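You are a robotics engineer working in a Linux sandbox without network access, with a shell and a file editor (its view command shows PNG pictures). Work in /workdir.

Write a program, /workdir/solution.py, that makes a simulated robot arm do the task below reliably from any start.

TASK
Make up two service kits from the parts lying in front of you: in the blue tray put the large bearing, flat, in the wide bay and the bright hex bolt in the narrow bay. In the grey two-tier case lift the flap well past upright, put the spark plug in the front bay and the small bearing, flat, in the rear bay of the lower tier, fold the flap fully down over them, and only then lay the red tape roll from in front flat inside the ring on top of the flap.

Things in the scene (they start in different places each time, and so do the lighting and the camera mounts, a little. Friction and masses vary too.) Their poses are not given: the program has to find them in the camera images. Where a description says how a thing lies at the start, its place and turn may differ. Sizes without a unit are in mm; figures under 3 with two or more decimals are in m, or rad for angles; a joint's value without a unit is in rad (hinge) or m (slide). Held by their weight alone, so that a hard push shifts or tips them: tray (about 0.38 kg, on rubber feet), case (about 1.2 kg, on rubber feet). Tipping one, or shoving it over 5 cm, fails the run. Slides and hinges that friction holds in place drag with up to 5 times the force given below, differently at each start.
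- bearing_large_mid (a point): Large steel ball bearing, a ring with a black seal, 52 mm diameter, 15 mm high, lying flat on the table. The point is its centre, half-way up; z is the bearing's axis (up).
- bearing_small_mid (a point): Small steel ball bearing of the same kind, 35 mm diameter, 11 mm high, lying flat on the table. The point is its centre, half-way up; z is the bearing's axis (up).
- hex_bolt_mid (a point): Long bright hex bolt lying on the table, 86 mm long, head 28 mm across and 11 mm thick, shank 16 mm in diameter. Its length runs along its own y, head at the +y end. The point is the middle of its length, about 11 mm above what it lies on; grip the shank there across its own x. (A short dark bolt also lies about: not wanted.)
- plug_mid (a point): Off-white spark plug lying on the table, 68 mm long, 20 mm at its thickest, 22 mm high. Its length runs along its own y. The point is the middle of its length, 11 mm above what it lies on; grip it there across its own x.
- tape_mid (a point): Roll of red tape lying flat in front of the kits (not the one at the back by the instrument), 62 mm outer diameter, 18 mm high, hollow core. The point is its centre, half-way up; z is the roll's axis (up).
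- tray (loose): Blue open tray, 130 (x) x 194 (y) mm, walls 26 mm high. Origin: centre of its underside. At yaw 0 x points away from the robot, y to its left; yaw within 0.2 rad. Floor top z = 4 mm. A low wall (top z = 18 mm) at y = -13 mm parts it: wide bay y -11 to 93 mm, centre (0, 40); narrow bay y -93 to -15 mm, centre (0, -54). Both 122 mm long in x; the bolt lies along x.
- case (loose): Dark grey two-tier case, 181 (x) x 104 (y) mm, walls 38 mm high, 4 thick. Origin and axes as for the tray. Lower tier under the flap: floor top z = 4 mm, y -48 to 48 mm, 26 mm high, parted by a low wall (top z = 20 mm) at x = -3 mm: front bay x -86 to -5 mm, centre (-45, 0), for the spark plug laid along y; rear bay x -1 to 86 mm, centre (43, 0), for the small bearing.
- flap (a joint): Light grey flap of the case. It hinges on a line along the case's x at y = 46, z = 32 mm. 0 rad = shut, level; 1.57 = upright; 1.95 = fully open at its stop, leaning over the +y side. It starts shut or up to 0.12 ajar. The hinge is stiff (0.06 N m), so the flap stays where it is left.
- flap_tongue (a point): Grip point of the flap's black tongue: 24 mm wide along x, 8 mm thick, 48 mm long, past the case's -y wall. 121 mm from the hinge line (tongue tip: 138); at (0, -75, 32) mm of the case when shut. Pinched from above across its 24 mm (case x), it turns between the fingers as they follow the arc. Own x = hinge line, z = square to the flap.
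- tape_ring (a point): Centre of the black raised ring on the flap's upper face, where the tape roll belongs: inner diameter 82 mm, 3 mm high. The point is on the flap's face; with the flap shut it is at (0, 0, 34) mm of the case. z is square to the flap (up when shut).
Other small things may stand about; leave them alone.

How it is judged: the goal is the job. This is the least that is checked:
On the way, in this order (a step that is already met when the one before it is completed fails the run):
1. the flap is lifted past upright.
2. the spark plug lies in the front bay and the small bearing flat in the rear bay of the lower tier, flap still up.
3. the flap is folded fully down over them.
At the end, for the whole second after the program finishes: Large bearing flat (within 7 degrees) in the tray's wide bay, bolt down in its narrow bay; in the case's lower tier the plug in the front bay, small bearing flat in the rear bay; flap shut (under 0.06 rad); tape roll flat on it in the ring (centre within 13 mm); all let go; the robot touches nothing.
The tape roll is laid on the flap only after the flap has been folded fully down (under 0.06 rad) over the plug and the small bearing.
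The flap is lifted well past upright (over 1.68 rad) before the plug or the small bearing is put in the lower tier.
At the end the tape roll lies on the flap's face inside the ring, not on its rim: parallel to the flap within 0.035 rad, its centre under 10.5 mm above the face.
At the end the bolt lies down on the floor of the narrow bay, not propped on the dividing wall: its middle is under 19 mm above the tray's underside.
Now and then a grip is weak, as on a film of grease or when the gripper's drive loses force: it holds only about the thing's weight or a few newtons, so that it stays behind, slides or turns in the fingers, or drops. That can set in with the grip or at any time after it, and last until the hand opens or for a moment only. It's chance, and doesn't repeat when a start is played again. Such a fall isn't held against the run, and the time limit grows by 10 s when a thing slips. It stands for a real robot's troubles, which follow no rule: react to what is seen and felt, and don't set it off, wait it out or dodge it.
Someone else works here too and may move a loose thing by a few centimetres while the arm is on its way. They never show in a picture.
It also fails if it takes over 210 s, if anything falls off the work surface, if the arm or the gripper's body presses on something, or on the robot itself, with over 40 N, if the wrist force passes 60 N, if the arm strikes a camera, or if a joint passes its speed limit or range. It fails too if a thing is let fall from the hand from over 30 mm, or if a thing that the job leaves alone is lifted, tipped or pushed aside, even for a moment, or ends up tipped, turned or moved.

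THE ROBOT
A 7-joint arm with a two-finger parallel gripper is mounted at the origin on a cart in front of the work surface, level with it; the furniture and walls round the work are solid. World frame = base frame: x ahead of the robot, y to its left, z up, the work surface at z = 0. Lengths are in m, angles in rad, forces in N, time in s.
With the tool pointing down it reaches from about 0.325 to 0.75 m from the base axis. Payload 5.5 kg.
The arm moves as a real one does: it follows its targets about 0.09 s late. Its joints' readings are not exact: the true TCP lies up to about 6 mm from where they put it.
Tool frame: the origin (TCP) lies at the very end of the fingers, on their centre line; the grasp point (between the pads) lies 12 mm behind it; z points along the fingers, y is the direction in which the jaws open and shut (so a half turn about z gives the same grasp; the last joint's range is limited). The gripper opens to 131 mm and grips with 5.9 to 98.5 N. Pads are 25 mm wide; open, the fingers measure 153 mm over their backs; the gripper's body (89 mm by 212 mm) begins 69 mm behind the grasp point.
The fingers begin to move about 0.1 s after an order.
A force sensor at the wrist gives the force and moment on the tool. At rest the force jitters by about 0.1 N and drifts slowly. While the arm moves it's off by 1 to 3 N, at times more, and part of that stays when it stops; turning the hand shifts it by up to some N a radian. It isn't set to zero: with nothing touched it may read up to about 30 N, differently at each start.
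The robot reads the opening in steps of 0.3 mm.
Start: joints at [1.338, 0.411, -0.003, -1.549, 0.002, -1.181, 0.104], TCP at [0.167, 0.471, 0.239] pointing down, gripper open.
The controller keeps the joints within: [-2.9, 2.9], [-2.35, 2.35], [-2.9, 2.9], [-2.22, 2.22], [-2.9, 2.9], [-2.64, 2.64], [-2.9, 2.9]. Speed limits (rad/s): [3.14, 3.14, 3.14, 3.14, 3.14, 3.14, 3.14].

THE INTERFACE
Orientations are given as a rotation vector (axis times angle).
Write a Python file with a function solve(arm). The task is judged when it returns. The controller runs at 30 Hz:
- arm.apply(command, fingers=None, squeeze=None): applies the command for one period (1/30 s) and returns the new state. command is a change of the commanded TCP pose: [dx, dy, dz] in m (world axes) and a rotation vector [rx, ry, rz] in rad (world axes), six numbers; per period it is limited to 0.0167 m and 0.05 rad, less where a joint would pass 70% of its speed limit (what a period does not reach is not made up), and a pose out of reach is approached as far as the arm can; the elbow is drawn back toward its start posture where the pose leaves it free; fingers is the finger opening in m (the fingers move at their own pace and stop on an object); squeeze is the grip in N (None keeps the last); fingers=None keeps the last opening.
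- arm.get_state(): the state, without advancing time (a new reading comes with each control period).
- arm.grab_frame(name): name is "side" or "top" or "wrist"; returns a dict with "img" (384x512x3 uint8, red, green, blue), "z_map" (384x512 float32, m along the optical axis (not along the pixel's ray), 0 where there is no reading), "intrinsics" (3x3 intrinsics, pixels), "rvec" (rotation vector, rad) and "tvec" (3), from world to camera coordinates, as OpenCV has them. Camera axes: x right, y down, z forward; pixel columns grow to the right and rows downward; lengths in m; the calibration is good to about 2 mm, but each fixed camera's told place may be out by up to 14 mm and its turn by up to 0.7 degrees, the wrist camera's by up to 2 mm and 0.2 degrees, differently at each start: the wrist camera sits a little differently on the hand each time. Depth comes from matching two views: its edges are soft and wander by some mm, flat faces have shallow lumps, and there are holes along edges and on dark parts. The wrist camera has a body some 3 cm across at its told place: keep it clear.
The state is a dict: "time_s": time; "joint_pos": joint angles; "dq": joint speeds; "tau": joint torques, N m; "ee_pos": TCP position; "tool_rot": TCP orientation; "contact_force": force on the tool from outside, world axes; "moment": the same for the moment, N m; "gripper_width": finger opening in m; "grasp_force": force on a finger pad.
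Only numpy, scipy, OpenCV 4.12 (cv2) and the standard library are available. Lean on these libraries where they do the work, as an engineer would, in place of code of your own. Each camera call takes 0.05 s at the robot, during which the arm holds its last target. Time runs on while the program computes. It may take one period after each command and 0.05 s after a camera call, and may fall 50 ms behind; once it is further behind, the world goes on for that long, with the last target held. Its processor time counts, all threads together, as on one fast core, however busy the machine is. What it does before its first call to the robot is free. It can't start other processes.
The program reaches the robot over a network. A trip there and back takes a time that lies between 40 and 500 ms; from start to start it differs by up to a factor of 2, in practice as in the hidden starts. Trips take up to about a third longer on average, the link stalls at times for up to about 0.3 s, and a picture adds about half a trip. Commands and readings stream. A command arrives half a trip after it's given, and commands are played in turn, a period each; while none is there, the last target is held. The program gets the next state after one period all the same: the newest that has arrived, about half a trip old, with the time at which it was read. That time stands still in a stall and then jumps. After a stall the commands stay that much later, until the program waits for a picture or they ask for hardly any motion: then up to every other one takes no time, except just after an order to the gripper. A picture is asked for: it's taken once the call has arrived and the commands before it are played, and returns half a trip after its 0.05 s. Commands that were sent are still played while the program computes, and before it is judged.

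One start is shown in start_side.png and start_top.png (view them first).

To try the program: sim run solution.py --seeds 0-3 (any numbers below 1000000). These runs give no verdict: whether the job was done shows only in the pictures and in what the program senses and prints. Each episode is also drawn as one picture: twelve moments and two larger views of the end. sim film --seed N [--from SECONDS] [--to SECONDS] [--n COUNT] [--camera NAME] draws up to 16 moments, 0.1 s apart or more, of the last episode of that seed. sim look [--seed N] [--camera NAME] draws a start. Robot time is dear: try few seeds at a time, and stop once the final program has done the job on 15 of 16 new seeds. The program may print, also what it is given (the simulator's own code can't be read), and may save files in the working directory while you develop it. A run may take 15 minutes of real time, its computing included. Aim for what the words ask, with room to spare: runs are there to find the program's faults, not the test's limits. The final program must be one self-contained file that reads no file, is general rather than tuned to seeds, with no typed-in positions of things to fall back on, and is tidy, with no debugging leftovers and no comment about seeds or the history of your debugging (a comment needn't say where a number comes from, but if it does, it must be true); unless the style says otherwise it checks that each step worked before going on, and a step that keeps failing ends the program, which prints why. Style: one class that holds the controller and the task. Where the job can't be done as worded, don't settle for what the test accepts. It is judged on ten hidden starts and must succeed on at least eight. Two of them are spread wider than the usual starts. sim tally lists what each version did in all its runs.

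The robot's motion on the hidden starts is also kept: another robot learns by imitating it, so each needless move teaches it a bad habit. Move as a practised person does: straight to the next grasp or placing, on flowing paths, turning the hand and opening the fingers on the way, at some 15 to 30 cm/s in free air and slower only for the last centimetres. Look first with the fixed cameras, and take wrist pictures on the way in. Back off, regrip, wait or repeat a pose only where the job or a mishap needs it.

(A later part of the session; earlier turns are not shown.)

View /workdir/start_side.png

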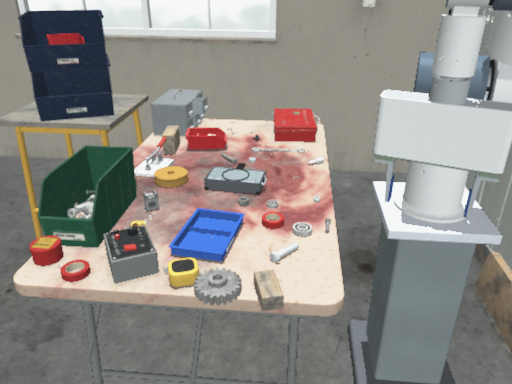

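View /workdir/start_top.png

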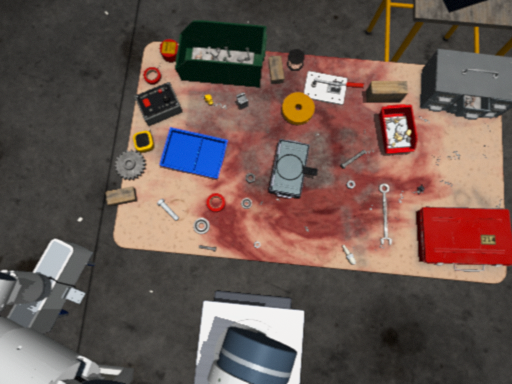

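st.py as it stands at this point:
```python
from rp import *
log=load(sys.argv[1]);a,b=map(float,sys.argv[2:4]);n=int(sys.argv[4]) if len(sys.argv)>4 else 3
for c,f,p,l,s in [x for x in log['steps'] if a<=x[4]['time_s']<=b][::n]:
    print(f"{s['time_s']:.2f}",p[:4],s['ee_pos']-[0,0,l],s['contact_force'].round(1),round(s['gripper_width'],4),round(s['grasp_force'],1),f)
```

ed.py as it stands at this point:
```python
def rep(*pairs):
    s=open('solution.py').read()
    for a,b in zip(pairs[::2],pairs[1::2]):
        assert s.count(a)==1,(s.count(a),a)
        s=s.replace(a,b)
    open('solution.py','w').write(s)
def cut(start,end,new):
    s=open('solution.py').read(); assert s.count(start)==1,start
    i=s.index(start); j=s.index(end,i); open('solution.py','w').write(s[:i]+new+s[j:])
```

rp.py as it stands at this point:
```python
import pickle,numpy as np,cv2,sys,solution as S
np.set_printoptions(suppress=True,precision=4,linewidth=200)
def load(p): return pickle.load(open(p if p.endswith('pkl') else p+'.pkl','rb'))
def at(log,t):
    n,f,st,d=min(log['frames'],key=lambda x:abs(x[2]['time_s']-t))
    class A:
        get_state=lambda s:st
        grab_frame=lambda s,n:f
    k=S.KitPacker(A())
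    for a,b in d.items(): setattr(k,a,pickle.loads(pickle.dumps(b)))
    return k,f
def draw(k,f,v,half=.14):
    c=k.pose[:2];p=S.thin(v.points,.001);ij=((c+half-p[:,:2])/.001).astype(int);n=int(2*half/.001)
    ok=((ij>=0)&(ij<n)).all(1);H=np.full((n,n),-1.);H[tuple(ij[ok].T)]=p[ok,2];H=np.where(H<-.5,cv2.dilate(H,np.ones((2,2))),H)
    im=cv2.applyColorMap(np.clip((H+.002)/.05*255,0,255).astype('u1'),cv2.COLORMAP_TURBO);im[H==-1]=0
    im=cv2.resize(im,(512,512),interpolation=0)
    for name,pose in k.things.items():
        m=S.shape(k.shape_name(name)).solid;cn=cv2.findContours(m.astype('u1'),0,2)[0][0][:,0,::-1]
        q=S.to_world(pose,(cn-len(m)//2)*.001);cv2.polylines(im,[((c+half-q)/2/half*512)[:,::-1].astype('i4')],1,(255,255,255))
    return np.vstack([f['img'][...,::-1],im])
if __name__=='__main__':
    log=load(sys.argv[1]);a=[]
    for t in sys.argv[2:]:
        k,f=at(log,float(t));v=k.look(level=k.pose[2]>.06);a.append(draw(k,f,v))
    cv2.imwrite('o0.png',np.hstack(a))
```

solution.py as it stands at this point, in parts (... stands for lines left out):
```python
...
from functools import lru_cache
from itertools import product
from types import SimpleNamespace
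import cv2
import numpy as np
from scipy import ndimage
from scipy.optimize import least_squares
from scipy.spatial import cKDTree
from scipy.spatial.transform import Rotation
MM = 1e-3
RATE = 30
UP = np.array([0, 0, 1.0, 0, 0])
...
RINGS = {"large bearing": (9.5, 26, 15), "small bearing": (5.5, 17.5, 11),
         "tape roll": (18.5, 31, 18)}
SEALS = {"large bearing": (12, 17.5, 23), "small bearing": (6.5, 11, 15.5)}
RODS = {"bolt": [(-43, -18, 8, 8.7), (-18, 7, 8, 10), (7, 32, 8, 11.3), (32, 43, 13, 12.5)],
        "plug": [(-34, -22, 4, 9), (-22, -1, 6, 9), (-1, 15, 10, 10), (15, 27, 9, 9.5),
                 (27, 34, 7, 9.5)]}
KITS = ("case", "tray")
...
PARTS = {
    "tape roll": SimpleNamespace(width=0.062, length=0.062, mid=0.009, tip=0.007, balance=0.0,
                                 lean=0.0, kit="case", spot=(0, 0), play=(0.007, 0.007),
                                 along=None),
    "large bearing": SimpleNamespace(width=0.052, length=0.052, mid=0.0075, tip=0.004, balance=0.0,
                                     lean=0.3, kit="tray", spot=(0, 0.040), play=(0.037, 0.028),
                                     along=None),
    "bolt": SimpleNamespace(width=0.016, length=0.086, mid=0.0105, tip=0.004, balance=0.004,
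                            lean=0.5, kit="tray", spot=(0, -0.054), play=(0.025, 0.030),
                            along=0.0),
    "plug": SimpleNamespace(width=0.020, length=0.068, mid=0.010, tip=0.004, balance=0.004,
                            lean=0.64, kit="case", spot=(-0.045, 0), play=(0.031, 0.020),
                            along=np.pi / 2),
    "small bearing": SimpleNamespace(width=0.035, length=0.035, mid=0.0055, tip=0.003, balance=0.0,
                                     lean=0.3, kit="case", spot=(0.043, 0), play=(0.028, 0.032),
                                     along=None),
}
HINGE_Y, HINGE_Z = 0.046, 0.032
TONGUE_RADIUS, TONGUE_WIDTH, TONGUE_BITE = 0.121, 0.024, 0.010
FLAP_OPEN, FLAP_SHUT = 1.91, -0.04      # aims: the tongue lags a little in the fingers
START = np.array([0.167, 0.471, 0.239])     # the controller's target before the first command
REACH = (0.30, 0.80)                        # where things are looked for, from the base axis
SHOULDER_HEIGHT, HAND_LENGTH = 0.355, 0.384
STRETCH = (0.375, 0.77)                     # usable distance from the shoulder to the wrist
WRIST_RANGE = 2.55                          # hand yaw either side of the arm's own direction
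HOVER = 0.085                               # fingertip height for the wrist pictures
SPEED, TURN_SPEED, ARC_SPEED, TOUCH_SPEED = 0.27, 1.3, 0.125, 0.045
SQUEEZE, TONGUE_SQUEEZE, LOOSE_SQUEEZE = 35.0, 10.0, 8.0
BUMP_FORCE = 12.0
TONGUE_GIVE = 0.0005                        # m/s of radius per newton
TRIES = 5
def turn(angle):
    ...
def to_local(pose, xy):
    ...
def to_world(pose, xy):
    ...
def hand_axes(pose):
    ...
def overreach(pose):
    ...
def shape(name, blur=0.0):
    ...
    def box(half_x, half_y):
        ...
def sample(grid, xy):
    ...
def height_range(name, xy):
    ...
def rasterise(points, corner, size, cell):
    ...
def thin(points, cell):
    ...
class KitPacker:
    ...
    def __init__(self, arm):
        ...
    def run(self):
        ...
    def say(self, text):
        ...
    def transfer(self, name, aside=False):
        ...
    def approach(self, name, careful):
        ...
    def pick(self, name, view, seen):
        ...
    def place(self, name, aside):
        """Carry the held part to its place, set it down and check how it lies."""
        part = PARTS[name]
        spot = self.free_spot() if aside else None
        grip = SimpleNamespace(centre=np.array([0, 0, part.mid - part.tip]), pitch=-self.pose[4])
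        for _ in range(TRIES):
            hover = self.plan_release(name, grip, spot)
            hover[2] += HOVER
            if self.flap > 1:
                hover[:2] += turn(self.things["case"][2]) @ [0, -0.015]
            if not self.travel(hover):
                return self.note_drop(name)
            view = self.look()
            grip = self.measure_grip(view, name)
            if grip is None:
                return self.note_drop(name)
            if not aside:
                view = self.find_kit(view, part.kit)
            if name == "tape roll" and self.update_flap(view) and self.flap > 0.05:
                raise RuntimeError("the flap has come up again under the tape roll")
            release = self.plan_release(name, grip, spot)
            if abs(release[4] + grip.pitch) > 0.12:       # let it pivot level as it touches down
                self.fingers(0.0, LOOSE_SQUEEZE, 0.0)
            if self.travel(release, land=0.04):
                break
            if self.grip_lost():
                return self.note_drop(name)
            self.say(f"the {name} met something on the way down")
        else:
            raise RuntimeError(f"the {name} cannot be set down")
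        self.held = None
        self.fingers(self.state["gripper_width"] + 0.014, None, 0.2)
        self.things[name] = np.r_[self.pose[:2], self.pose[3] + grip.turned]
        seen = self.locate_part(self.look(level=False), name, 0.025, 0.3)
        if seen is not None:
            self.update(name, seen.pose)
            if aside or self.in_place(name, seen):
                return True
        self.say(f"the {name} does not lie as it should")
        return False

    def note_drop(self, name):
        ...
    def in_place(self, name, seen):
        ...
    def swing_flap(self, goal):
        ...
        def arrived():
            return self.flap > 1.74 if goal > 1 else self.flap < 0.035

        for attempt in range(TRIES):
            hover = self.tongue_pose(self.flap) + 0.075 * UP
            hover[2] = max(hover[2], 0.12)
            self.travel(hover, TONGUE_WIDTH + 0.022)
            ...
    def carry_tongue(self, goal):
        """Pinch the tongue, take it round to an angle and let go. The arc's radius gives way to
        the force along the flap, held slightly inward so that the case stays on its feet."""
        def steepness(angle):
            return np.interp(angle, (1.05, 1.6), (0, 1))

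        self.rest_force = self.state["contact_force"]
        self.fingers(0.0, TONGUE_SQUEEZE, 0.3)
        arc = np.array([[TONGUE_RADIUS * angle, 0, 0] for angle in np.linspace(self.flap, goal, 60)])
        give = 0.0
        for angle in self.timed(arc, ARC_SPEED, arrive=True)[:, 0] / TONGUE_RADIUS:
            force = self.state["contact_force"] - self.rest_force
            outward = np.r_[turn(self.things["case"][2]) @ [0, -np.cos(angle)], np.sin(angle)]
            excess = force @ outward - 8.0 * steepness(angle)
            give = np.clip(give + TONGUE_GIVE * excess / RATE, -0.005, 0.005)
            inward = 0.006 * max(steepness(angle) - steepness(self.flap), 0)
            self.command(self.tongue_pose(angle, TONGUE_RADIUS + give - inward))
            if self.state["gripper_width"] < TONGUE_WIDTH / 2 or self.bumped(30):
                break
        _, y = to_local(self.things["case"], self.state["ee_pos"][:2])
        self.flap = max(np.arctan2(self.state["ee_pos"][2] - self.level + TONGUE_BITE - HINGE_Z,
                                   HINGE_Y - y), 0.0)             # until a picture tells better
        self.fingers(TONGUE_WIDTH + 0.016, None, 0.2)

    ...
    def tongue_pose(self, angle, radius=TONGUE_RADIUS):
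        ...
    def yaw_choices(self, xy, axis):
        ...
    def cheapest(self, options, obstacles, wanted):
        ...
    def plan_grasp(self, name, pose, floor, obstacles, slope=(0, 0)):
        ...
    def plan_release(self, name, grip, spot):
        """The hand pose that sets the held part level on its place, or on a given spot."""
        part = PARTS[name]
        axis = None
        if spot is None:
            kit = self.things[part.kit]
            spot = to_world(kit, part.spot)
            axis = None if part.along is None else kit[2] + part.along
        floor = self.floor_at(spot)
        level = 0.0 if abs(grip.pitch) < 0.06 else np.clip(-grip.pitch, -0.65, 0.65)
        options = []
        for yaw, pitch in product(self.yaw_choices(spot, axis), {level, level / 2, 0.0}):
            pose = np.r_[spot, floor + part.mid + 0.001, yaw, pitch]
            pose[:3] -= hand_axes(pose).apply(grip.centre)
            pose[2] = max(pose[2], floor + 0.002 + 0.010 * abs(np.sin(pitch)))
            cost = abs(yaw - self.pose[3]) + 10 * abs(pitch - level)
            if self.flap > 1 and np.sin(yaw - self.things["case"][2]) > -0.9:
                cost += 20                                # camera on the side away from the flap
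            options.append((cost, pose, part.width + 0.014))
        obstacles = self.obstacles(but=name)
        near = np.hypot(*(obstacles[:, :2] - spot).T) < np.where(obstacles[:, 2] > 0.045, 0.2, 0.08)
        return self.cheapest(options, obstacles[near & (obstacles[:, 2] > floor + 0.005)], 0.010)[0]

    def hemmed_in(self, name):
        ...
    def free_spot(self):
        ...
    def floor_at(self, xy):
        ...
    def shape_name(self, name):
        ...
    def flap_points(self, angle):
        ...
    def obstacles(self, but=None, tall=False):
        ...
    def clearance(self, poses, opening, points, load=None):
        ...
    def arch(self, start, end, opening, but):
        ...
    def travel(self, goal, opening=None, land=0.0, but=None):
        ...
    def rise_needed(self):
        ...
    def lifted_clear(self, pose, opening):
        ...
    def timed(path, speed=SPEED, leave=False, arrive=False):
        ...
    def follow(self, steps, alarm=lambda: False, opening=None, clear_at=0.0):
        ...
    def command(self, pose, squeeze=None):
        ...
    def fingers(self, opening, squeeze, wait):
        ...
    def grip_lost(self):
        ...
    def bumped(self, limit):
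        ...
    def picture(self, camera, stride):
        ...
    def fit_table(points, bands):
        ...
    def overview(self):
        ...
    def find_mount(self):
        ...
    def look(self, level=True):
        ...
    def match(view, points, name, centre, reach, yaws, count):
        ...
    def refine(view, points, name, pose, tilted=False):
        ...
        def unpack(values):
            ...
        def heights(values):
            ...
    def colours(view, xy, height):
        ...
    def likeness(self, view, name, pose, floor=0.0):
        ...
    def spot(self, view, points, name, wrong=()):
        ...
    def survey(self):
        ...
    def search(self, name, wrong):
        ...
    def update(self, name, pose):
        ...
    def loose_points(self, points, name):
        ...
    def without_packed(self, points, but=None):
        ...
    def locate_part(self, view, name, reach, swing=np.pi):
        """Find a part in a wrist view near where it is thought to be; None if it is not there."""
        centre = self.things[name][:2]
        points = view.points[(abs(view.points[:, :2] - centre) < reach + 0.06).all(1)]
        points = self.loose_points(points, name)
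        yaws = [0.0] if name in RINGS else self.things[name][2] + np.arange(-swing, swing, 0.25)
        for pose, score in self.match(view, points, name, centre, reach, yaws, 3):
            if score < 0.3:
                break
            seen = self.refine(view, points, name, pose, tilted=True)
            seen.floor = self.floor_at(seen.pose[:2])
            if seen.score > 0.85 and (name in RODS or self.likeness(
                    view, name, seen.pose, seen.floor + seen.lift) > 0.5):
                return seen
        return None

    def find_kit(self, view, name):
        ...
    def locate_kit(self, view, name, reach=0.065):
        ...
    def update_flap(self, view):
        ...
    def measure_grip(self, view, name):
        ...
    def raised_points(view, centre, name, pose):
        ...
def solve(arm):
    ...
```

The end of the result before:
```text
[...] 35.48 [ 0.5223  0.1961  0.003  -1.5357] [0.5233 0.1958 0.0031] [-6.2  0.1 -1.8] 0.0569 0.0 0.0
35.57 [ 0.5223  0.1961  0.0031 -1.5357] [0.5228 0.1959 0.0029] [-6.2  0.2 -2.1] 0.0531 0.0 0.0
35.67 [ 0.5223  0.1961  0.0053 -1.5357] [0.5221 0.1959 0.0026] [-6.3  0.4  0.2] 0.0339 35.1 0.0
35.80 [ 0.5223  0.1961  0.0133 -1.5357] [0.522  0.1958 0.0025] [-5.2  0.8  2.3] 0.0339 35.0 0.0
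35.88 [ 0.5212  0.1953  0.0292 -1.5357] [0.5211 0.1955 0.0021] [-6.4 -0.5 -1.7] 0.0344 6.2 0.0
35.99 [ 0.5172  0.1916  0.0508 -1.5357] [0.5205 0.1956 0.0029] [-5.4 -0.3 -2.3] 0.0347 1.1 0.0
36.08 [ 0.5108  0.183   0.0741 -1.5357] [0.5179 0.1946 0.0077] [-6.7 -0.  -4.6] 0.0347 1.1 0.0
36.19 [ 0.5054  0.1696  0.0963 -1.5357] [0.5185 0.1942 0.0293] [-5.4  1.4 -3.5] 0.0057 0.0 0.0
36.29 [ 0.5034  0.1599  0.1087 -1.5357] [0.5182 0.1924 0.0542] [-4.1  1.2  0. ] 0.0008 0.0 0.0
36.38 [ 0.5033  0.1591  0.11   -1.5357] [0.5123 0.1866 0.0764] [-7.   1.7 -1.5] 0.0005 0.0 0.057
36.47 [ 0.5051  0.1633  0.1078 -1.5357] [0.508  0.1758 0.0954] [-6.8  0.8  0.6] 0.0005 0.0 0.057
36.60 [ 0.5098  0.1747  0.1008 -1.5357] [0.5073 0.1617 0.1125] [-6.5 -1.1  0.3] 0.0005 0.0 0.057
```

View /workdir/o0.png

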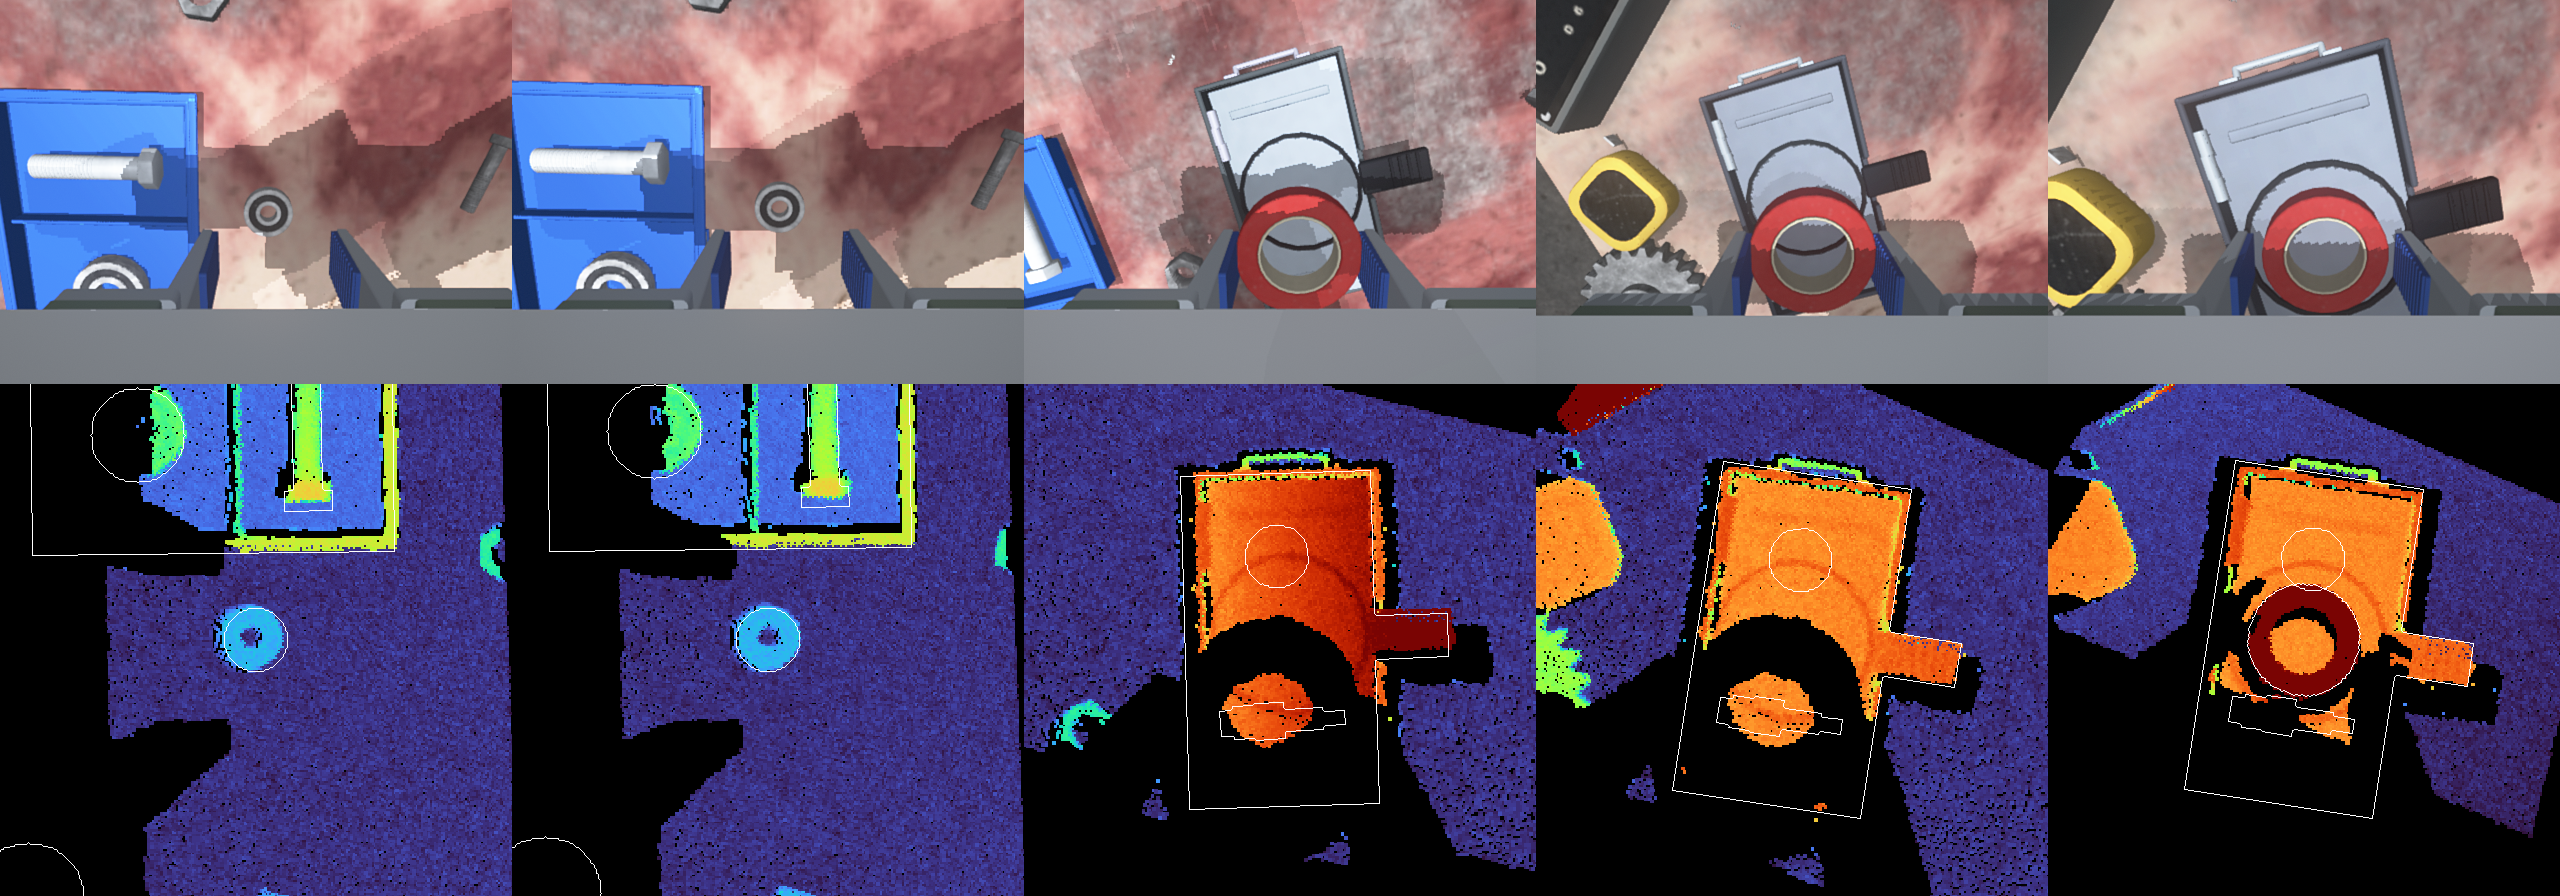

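```bash
cd /workdir; python3 st.py data/r70_517_1247_ 45.5 50.4 3; grep -E "likeness" data/r19_526_1278_.txt | tail -4;  grep -E "open case|'case'" data/r70_517_1247_.txt | grep refine | cut -c1-100; sim film --seed 4 --from 48.4 --to 50.2 --n 12 --camera wrist
```

View /workdir/pics/part_4_0.png

```text
45.52 [ 0.6114  0.0344  0.1451 -1.5411] [0.6134 0.0345 0.1871] [-6.4  0.5 -2.2] 0.0461 0.0 0.046
45.64 [ 0.6114  0.0344  0.139  -1.5411] [0.6121 0.0347 0.1663] [-6.8 -0.  -2.5] 0.0461 0.0 0.046
45.74 [ 0.6114  0.0344  0.136  -1.5411] [0.6127 0.0348 0.1543] [-5.9  0.3 -2.9] 0.0461 0.0 0.046
45.83 [ 0.6114  0.0344  0.1352 -1.5411] [0.6119 0.0348 0.1449] [-5.8 -0.7 -1.7] 0.0461 0.0 0.046
45.92 [ 0.6114  0.0344  0.1352 -1.5411] [0.6117 0.0348 0.1393] [-6.2  0.3 -1.8] 0.0461 0.0 0.0
46.04 [ 0.6114  0.0344  0.1352 -1.5411] [0.6116 0.0348 0.1356] [-6.4 -0.1 -2.3] 0.0461 0.0 0.0
46.14 [ 0.6114  0.0344  0.1352 -1.5411] [0.6118 0.0347 0.1352] [-6.2  0.1 -2.2] 0.0461 0.0 0.0
46.23 [ 0.6114  0.0343  0.1351 -1.5411] [0.6118 0.0348 0.1352] [-6.3  0.2 -2. ] 0.0409 0.0 0.0
46.30 [ 0.6114  0.033   0.1351 -1.5411] [0.6103 0.0348 0.1349] [-15.    1.7   3.3] 0.026 3.2 0.0
46.42 [ 0.6116  0.0279  0.1366 -1.5411] [0.611  0.0347 0.135 ] [-8.2  0.5 -0.9] 0.0238 10.0 0.0
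46.52 [ 0.6119  0.0181  0.139  -1.5411] [0.6111 0.0348 0.135 ] [-8.8  1.1  0.5] 0.0238 10.0 0.0
46.64 [ 0.6122  0.006   0.1408 -1.5411] [0.6111 0.0345 0.135 ] [-10.2   4.6   4.5] 0.0238 10.0 0.0
46.74 [ 0.6126 -0.0063  0.1417 -1.5411] [0.6112 0.0282 0.1358] [-12.6   8.3  14.9] 0.0238 10.0 0.0
46.84 [ 0.613  -0.0187  0.1417 -1.5411] [0.6111 0.017  0.1361] [-8.   6.2 13.5] 0.0238 10.0 0.0
46.93 [ 0.6133 -0.0311  0.1404 -1.5411] [0.6111 0.0046 0.1367] [-8.5  3.4 10.8] 0.0238 10.0 0.0
47.01 [ 0.6137 -0.0433  0.1378 -1.5411] [ 0.6112 -0.0052  0.1369] [-8.   1.9  7.1] 0.0238 10.0 0.0
47.08 [ 0.6141 -0.0551  0.1338 -1.5411] [ 0.6112 -0.0146  0.1369] [-8.1  2.2 -0.1] 0.0241 10.0 0.0
47.24 [ 0.6144 -0.0663  0.1283 -1.5411] [ 0.6117 -0.0343  0.1371] [-10.1   2.   -6.4] 0.0241 10.0 0.0
47.27 [ 0.6147 -0.0768  0.1215 -1.5411] [ 0.6121 -0.0376  0.1371] [-8.4  2.5 -6.6] 0.0241 10.0 0.0
47.44 [ 0.615  -0.0865  0.1137 -1.5411] [ 0.6128 -0.0567  0.1317] [-7.2  3.9 -7.7] 0.0241 10.1 0.0
47.52 [ 0.6152 -0.0954  0.105  -1.5411] [ 0.6131 -0.0641  0.1289] [-9.6  1.4 -2.6] 0.0241 10.1 0.0
47.63 [ 0.6155 -0.1034  0.0955 -1.5411] [ 0.6134 -0.071   0.1257] [-15.4  -0.4   5.6] 0.0241 10.0 0.0
47.72 [ 0.6157 -0.1106  0.0854 -1.5411] [ 0.6143 -0.0803  0.1204] [-13.2  -2.    3. ] 0.0241 10.0 0.0
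47.84 [ 0.6159 -0.1168  0.0746 -1.5411] [ 0.6158 -0.093   0.1106] [-11.5  -1.9   4.2] 0.0241 10.0 0.0
47.94 [ 0.616  -0.1218  0.0632 -1.5411] [ 0.6173 -0.1016  0.102 ] [-12.4  -2.4   3.3] 0.0238 10.0 0.0
48.03 [ 0.6161 -0.1256  0.0514 -1.5411] [ 0.6182 -0.1087  0.0932] [-11.7  -2.7   3.8] 0.0238 10.0 0.0
48.12 [ 0.6162 -0.128   0.0398 -1.5411] [ 0.6184 -0.1146  0.0844] [-11.1  -3.3   3.3] 0.0238 10.0 0.0
48.24 [ 0.6163 -0.1292  0.0299 -1.5411] [ 0.6189 -0.1215  0.0705] [-10.2  -5.1   2. ] 0.0238 10.0 0.0
48.34 [ 0.6163 -0.1297  0.0227 -1.5411] [ 0.6192 -0.1257  0.0587] [-9.6 -5.   1.1] 0.0238 10.0 0.0
48.42 [ 0.6163 -0.1299  0.0186 -1.5411] [ 0.6193 -0.128   0.0496] [-8.2 -3.3  1.2] 0.0238 10.0 0.0
48.54 [ 0.6163 -0.13    0.0173 -1.5411] [ 0.6194 -0.1303  0.0354] [-7.  -4.9 -0.5] 0.0238 10.0 0.0
48.60 [ 0.6163 -0.1302  0.0171 -1.5411] [ 0.6193 -0.1307  0.0297] [-6.4 -4.8 -1. ] 0.0238 10.0 0.04
48.60 [ 0.6163 -0.1302  0.0171 -1.5411] [ 0.6193 -0.1307  0.0297] [-6.4 -4.8 -1. ] 0.0238 10.0 0.04
49.30 [ 0.6163 -0.1302  0.0171 -1.5411] [ 0.6179 -0.1292  0.0166] [-6.1  0.4 -2.2] 0.0398 0.0 0.04
49.41 [ 0.6163 -0.1302  0.0176 -1.5411] [ 0.6174 -0.1294  0.0165] [-6.1 -0.2 -1.7] 0.0401 0.0 0.04
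49.51 [ 0.6163 -0.1302  0.0213 -1.5411] [ 0.6173 -0.1291  0.0163] [-5.8  0.3 -2. ] 0.0401 0.0 0.04
49.61 [ 0.6163 -0.1301  0.0319 -1.5411] [ 0.617  -0.1294  0.0163] [-5.8 -0.  -2.2] 0.0401 0.0 0.04
49.71 [ 0.6153 -0.1283  0.0499 -1.5411] [ 0.6167 -0.1299  0.0164] [-5.4 -0.  -2. ] 0.0401 0.0 0.04
49.81 [ 0.6109 -0.12    0.0692 -1.5411] [ 0.6131 -0.1294  0.017 ] [-6.4  0.9 -3.6] 0.0401 0.0 0.08399999999999999
49.91 [ 0.6019 -0.103   0.0833 -1.5411] [ 0.6111 -0.1302  0.0277] [-4.7  2.3 -5.3] 0.0401 1.1 0.08399999999999999
50.00 [ 0.5901 -0.0808  0.0916 -1.5411] [ 0.6113 -0.1313  0.0471] [-6.  -0.6 -2.8] 0.0401 0.2 0.08399999999999999
50.09 [ 0.5778 -0.0575  0.0969 -1.5411] [ 0.6121 -0.1275  0.0684] [-4.8 -2.8 -0.9] 0.0439 0.0 0.08399999999999999
50.20 [ 0.5652 -0.0339  0.1008 -1.5411] [ 0.6044 -0.1082  0.0852] [-6.1 -1.5 -1. ] 0.0656 0.0 0.08399999999999999
50.31 [ 0.5527 -0.0102  0.1038 -1.5411] [ 0.5907 -0.0851  0.0936] [-7.4  0.7 -2.1] 0.0818 0.0 0.08399999999999999
50.40 [ 0.5401  0.0136  0.1061 -1.5411] [ 0.5796 -0.0629  0.0985] [-6.7 -0.  -4.3] 0.0837 0.0 0.08399999999999999
 40.72 likeness ['small bearing'] -> 1.000 fl=1.886 [0ms]
 48.51 likeness ['tape roll'] -> 0.551 fl=0.008 [0ms]
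 53.58 likeness ['tape roll'] -> 0.403 fl=0.017 [0ms]
 54.70 likeness ['tape roll'] -> 0.569 fl=0.017 [0ms]
  0.68 refine ['case'] -> {pose=[0.5895, -0.055, -0.0012] lift=0.000 slope=[0.0, 0.0] score=0.939} f
 19.90 refine ['case'] -> {pose=[0.6073, -0.054, 0.0182] lift=0.000 slope=[0.0, 0.0] score=0.908} fl
 24.08 refine ['open case'] -> {pose=[0.6137, -0.0546, 0.0305] lift=0.000 slope=[0.0, 0.0] score=0.6
 29.80 refine ['open case'] -> {pose=[0.6122, -0.0541, 0.0351] lift=0.000 slope=[0.0, 0.0] score=0.7
 41.39 refine ['open case'] -> {pose=[0.6127, -0.055, 0.0198] lift=0.000 slope=[0.0, 0.0] score=0.59
 44.82 refine ['open case'] -> {pose=[0.614, -0.0543, 0.0297] lift=0.000 slope=[0.0, 0.0] score=0.56
 56.55 refine ['case'] -> {pose=[0.6188, -0.0585, 0.0055] lift=0.000 slope=[0.0, 0.0] score=0.971} f
picture: /workdir/pics/part_1_4.png
```

```text
The path /workdir/pics/part_4_0.png does not exist. Please provide a valid path.
```

```bash
cd /workdir; python3 - <<'E'
from ed import *
rep('self.fingers(TONGUE_WIDTH + 0.016, None, 0.2)','self.fingers(TONGUE_WIDTH + 0.032, None, 0.2)',
'self.travel(hover, TONGUE_WIDTH + 0.022)','self.travel(hover, TONGUE_WIDTH + 0.024)',
'(name in RODS or self.likeness(','(name not in SEALS or self.likeness(',
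'''                raise RuntimeError("the flap has come up again under the tape roll")
''','''                self.say("the flap has come ajar: the tape roll has to wait")
                self.place(name, aside=True)
                self.swing_flap(FLAP_SHUT)
                return False
''',
'if name == "tape roll" and self.update_flap(view) and self.flap > 0.05:','if name == "tape roll" and not aside and self.update_flap(view) and self.flap > 0.045:',
'self.state["gripper_width"] + 0.014','self.state["gripper_width"] + 0.016','pose, part.width + 0.014))','pose, part.width + 0.016))')
E
cat > hook.py <<'E'
def HOOK(k):
    import random
    rnd=random.Random(int(abs(k.state['contact_force'][0])*1e4))
    plan={n:rnd.uniform(.15,1.0) for n in rnd.sample(list(PARTS),3)}
    tong=[rnd.uniform(.1,1.7),rnd.uniform(.2,1.6)]
    cmd=k.command; st={'n':0,'o':0,'from':None}
    def command(pose,squeeze=None):
        n=k.held
        if n is None: st['from']=None
        elif st['from'] is None: st['from']=pose[:2].copy()
        if n in plan:
            goal=to_world(k.things[PARTS[n].kit],PARTS[n].spot)
            if np.hypot(*(pose[:2]-st['from']))>plan[n]*np.hypot(*(goal-st['from']))*.95:
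                print('INJECT drop',n,round(plan.pop(n),2),pose[:3].round(3)); st['n']=6; st['o']=PARTS[n].width+.008
        if n is None and k.opening==0 and k.state['grasp_force']>5 and k.state['gripper_width']>.02 and k.state['gripper_width']<.028:
            a=np.arctan2(pose[2]+.01-.032,.046-to_local(k.things['case'],pose[:2])[1])
            i=0 if k.flap<1 and 'plug' not in k.packed else 1 if 'small bearing' in k.packed else None
            if i is not None and tong[i] and (a>tong[i] if i==0 else a<tong[i]):
                print('INJECT tongue',round(a,2)); tong[i]=None; st['n']=8; st['o']=.03
        if st['n']>0:
            st['n']-=1; o=k.opening; k.opening=st['o']; cmd(pose,squeeze); k.opening=o
        else: cmd(pose,squeeze)
    k.command=command
E
cat solution.py devtail.py hook.py > inj.py; sim run inj.py --seeds 10-13
```

```text
seed 10: ran (88.97 s, 0.97 s of it while the program computed)
  peaks (forces smoothed over 0.04 s; joint_speed as a share of its limit): {'wrist_N': 37.44, 'joint_speed': 0.3}
  printed:
    INJECT drop large bearing 0.43 [0.516 0.118 0.085]
    [  7.2 s] the large bearing slipped from the fingers
    [ 15.6 s] large bearing in place
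    INJECT drop bolt 0.53 [ 0.517 -0.074  0.088]
    [ 22.7 s] the bolt slipped from the fingers
    [ 30.6 s] bolt in place
    INJECT tongue 1.72
    [ 37.6 s] the flap stayed behind at 1.71 rad
    [ 41.4 s] flap open at 1.89 rad
    [ 50.2 s] plug in place
    INJECT drop small bearing 0.25 [0.417 0.091 0.132]
    [ 56.0 s] the small bearing slipped from the fingers
    [ 57.5 s] the small bearing is not where expected
    [ 69.7 s] small bearing in place
    INJECT tongue 0.65
    [ 75.8 s] the flap stayed behind at 0.14 rad
    [ 79.5 s] flap shut at 0.01 rad
    [ 86.6 s] tape roll in place
    [ 87.5 s] both kits are made up
    log data/r81_502_1291_
seed 11: ran (17.4 s, 0.64 s of it while the program computed)
  peaks (forces smoothed over 0.04 s; joint_speed as a share of its limit): {'wrist_N': 11.06, 'joint_speed': 0.36}
  printed:
    INJECT drop large bearing 0.69 [0.607 0.101 0.092]
    [  7.7 s] the large bearing slipped from the fingers
    [ 15.9 s] stopped: the wrist camera does not show the tray
    log data/r31_514_1253_
seed 12: ran (84.98 s, 1.1 s of it while the program computed)
  peaks (forces smoothed over 0.04 s; joint_speed as a share of its limit): {'wrist_N': 21.78, 'joint_speed': 0.4}
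  printed:
    INJECT drop large bearing 0.19 [ 0.424 -0.183  0.074]
    [  7.7 s] the large bearing slipped from the fingers
    [ 16.0 s] large bearing in place
    [ 23.0 s] bolt in place
    INJECT tongue 1.71
    [ 30.0 s] the flap stayed behind at 1.68 rad
    [ 33.8 s] flap open at 1.89 rad
    INJECT drop plug 0.67 [ 0.51  -0.094  0.084]
    [ 39.5 s] the plug slipped from the fingers
    [ 41.1 s] the plug is not where expected
    [ 44.0 s] the plug is not where expected
    [ 52.2 s] plug in place
    [ 59.7 s] small bearing in place
    INJECT tongue 1.17
    [ 64.9 s] the flap stayed behind at 0.77 rad
    [ 69.7 s] flap shut at 0.00 rad
    INJECT drop tape roll 0.35 [0.457 0.181 0.094]
    [ 75.7 s] the tape roll slipped from the fingers
    [ 82.7 s] tape roll in place
    [ 83.5 s] both kits are made up
    log data/r32_514_1285_
seed 13: stopped at 19.32 s: the force at the wrist passed 60 N (19.32 s, 0.29 s of it while the program computed)
  peaks (forces smoothed over 0.04 s; joint_speed as a share of its limit): {'wrist_N': 62.44, 'joint_speed': 0.48}; upsets: ['plug was moved 32 mm at 2.3 s']
  printed:
    [  8.3 s] large bearing in place
    INJECT drop bolt 0.47 [0.478 0.095 0.087]
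    [ 14.8 s] the bolt slipped from the fingers
    log data/r63_508_1272_
seed 10 drawn, picture: /workdir/pics/film_54_10.png
seed 11 drawn, picture: /workdir/pics/film_54_11.png
seed 12 drawn, picture: /workdir/pics/film_54_12.png
seed 13 drawn, picture: /workdir/pics/film_54_13.png
4 run
```

```bash
cd /workdir; cat > f.sh <<'E'
grep -v -E " arch | look |hemmed" data/$1.txt | awk -v a=$2 -v b=$3 '$1>=a&&$1<=b' | sed 's/ fl=.*//' | cut -c1-170
E
cat > fr.py <<'E'
from rp import *
a=[]
for arg in sys.argv[1:]:
    fn,lo,hi=arg.split(':');log=load('data/'+fn)
    for n,f,st,d in log['frames']:
        if float(lo)<=st['time_s']<=float(hi) and n=='wrist':
            k,_=at(log,st['time_s']);v=k.look(level=k.pose[2]>.06);im=draw(k,f,v).copy();cv2.putText(im,f"{fn[:6]} {st['time_s']:.1f}",(5,370),0,1,(0,0,255),2);a.append(im)
while len(a)%5: a.append(a[0]*0)
im=np.vstack([np.hstack(a[i:i+5]) for i in range(0,len(a),5)]);cv2.imwrite('o0.png',cv2.resize(im,None,fx=.75,fy=.75,interpolation=cv2.INTER_AREA))
E
sh f.sh r31_514_1253_ 7.6 16; sh f.sh r63_508_1272_ 14.7 20;  python3 st.py data/r63_508_1272_ 18.2 20; sh f.sh r32_514_1285_ 39 47 | grep -v likeness;  python3 fr.py r31_514_1253_:8:16 r63_508_1272_:15:20 r32_514_1285_:40:47
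```

View /workdir/o0.png

```text
  7.71 measure_grip ['large bearing'] -> None
  7.71 say ['the large bearing slipped from the fingers'] -> None
  7.71 plan_grasp ['large bearing'] -> ([0.6743, 0.1654, 0.008, 1.4926, 0.0], 0.062, 0.004)
  8.68 refine ['tray'] -> {pose=[0.6858, 0.1458, -0.106] lift=0.000 slope=[0.0, 0.0] score=0.800}
  8.68 locate_kit ['tray'] -> True
  8.68 refine ['large bearing'] -> {pose=[0.6972, 0.1035, 0.0] lift=-0.000 slope=[-0.0122, 0.0131] score=0.966}
  8.68 likeness ['large bearing'] -> 1.000
  8.68 locate_part ['large bearing'] -> {pose=[0.6972, 0.1035, 0.0] lift=-0.000 slope=[-0.0122, 0.0131] score=0.966 floor=0.004}
  8.68 plan_grasp ['large bearing'] -> ([0.6972, 0.1035, 0.008, -0.0782, 0.0], 0.074, 0.005)
 10.78 refine ['tray'] -> {pose=[0.6848, 0.1495, -0.1042] lift=0.000 slope=[0.0, 0.0] score=0.725}
 10.78 locate_kit ['tray'] -> True
 10.78 refine ['large bearing'] -> {pose=[0.6956, 0.1078, 0.0] lift=-0.000 slope=[0.0089, -0.0042] score=0.962}
 10.78 likeness ['large bearing'] -> 1.000
 10.78 locate_part ['large bearing'] -> {pose=[0.6956, 0.1078, 0.0] lift=-0.000 slope=[0.0089, -0.0042] score=0.962 floor=0.004}
 10.78 plan_grasp ['large bearing'] -> ([0.6956, 0.1078, 0.008, -0.0782, 0.0], 0.074, 0.005)
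 11.65 refine ['tray'] -> {pose=[0.6849, 0.1499, -0.1041] lift=0.000 slope=[0.0, 0.0] score=0.740}
 11.65 locate_kit ['tray'] -> True
 11.65 refine ['large bearing'] -> {pose=[0.6956, 0.1077, 0.0] lift=-0.000 slope=[0.0083, -0.004] score=0.961}
 11.65 likeness ['large bearing'] -> 1.000
 11.65 locate_part ['large bearing'] -> {pose=[0.6956, 0.1077, 0.0] lift=-0.000 slope=[0.0083, -0.004] score=0.961 floor=0.004}
 11.65 plan_grasp ['large bearing'] -> ([0.6956, 0.1077, 0.008, -0.0782, 0.0], 0.074, 0.002)
 13.05 plan_release ['large bearing'] -> [0.6891, 0.1896, 0.009, 0.7072, 0.0]
 14.80 measure_grip ['large bearing'] -> {centre=[0.0275, 0.0, 0.0065] pitch=0.000 turned=0.000}
 14.80 refine ['tray'] -> {pose=[0.7506, 0.2222, -0.4957] lift=0.000 slope=[0.0, 0.0] score=0.076}
 14.80 locate_kit ['tray'] -> False
 15.94 refine ['tray'] -> {pose=[0.7544, 0.2153, -0.4996] lift=0.000 slope=[0.0, 0.0] score=0.054}
 15.94 locate_kit ['tray'] -> False
 15.94 say ['stopped: the wrist camera does not show the tray'] -> None
 14.75 say ['the bolt slipped from the fingers'] -> None
 14.75 plan_grasp ['bolt'] -> ([0.5106, 0.0425, 0.004, 1.678, 0.0], 0.038, 0.018)
 16.75 refine ['bolt'] -> {pose=[0.5392, 0.0588, 4.3655] lift=0.000 slope=[-0.0003, 0.0] score=0.889}
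 16.75 locate_part ['bolt'] -> {pose=[0.5392, 0.0588, 4.3655] lift=0.000 slope=[-0.0003, 0.0] score=0.889 floor=0.000}
 16.75 plan_grasp ['bolt'] -> ([0.5385, 0.0569, 0.0088, 1.2239, -0.5], 0.026, 0.001)
 18.06 refine ['bolt'] -> {pose=[0.5387, 0.0564, 4.3629] lift=0.000 slope=[0.0113, 0.0] score=0.946}
 18.06 locate_part ['bolt'] -> {pose=[0.5387, 0.0564, 4.3629] lift=0.000 slope=[0.0113, 0.0] score=0.946 floor=0.000}
 18.06 plan_grasp ['bolt'] -> ([0.5373, 0.0527, 0.0041, 1.2214, 0.0], 0.038, 0.002)
18.21 [0.5385 0.0569 0.0858 1.2239] [0.5387 0.0568 0.0854] [-1.3 13.6  3.8] 0.026 0.0 0.038
18.32 [0.5385 0.0568 0.0846 1.2239] [0.5386 0.0574 0.0854] [-1.4 13.7  3.9] 0.026 0.0 0.038
18.43 [0.5383 0.0564 0.0795 1.2236] [0.5386 0.0577 0.0855] [-1.2 13.9  3.8] 0.026 0.0 0.038
18.53 [0.5381 0.0556 0.0699 1.2231] [0.5386 0.0579 0.0849] [-0.9 12.8  3.9] 0.0355 0.0 0.038
18.62 [0.5378 0.0546 0.0584 1.2225] [0.5365 0.0578 0.0815] [-2.1 13.6  3.4] 0.0377 0.0 0.038
18.73 [0.5376 0.0537 0.047  1.222 ] [0.536  0.0547 0.073 ] [-2.  12.2  4.6] 0.0379 0.0 0.038
18.83 [0.5374 0.053  0.0356 1.2216] [0.5357 0.0563 0.0628] [-1.3 12.6  4. ] 0.0379 0.0 0.038
18.93 [0.5373 0.0527 0.0245 1.2214] [0.5365 0.0608 0.0513] [ 1.3 15.8  2.4] 0.0379 0.0 0.038
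19.03 [0.5373 0.0527 0.015  1.2214] [0.5357 0.0592 0.0417] [-0.5 10.9  4.6] 0.0379 0.0 0.038
19.13 [0.5373 0.0527 0.0084 1.2214] [0.5356 0.0612 0.0294] [-0.2 16.2  4.8] 0.0379 0.0 0.038
 39.48 measure_grip ['plug'] -> None
 39.48 say ['the plug slipped from the fingers'] -> None
 39.48 plan_grasp ['plug'] -> ([0.509, -0.0951, 0.0111, -2.7089, 0.32], 0.042, 0.002)
 41.14 refine ['open case'] -> {pose=[0.5569, -0.0549, 0.0644] lift=0.000 slope=[0.0, 0.0] score=0.515}
 41.14 locate_kit ['case'] -> True
 41.14 refine ['plug'] -> {pose=[0.5427, -0.0696, 1.7506] lift=0.000 slope=[-0.0167, 0.0] score=0.807}
 41.14 refine ['plug'] -> {pose=[0.5411, -0.0554, 4.7867] lift=0.002 slope=[-0.282, 0.0] score=0.732}
 41.14 refine ['plug'] -> {pose=[0.5494, -0.082, 1.9845] lift=-0.002 slope=[0.1646, 0.0] score=0.736}
 41.14 locate_part ['plug'] -> None
 41.14 refine ['plug'] -> {pose=[0.5427, -0.0696, 1.7506] lift=0.000 slope=[-0.0167, 0.0] score=0.807}
 41.14 refine ['plug'] -> {pose=[0.5411, -0.0554, 4.7867] lift=0.002 slope=[-0.282, 0.0] score=0.732}
 41.14 refine ['plug'] -> {pose=[0.5494, -0.082, 1.9845] lift=-0.002 slope=[0.1646, 0.0] score=0.736}
 41.14 locate_part ['plug'] -> None
 41.14 say ['the plug is not where expected'] -> None
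 41.50 refine ['plug'] -> {pose=[0.6482, -0.2681, 2.3491] lift=0.000 slope=[0.0, 0.0] score=0.726}
 41.50 plan_grasp ['plug'] -> ([0.6451, -0.2734, 0.004, -0.7925, 0.0], 0.042, 0.013)
 44.05 refine ['plug'] -> {pose=[0.6561, -0.2767, 2.2857] lift=-0.002 slope=[-0.1449, 0.0] score=0.776}
 44.05 refine ['plug'] -> {pose=[0.6743, -0.2981, 2.2759] lift=-0.002 slope=[-0.1553, 0.0] score=0.810}
 44.05 refine ['plug'] -> {pose=[0.6375, -0.255, 5.4279] lift=-0.002 slope=[-0.0544, 0.0] score=0.651}
 44.05 locate_part ['plug'] -> None
 44.05 refine ['plug'] -> {pose=[0.6561, -0.2767, 2.2857] lift=-0.002 slope=[-0.1449, 0.0] score=0.776}
 44.05 refine ['plug'] -> {pose=[0.6743, -0.2981, 2.2759] lift=-0.002 slope=[-0.1553, 0.0] score=0.810}
 44.05 refine ['plug'] -> {pose=[0.6375, -0.255, 5.4279] lift=-0.002 slope=[-0.0544, 0.0] score=0.651}
 44.05 locate_part ['plug'] -> None
 44.05 say ['the plug is not where expected'] -> None
```

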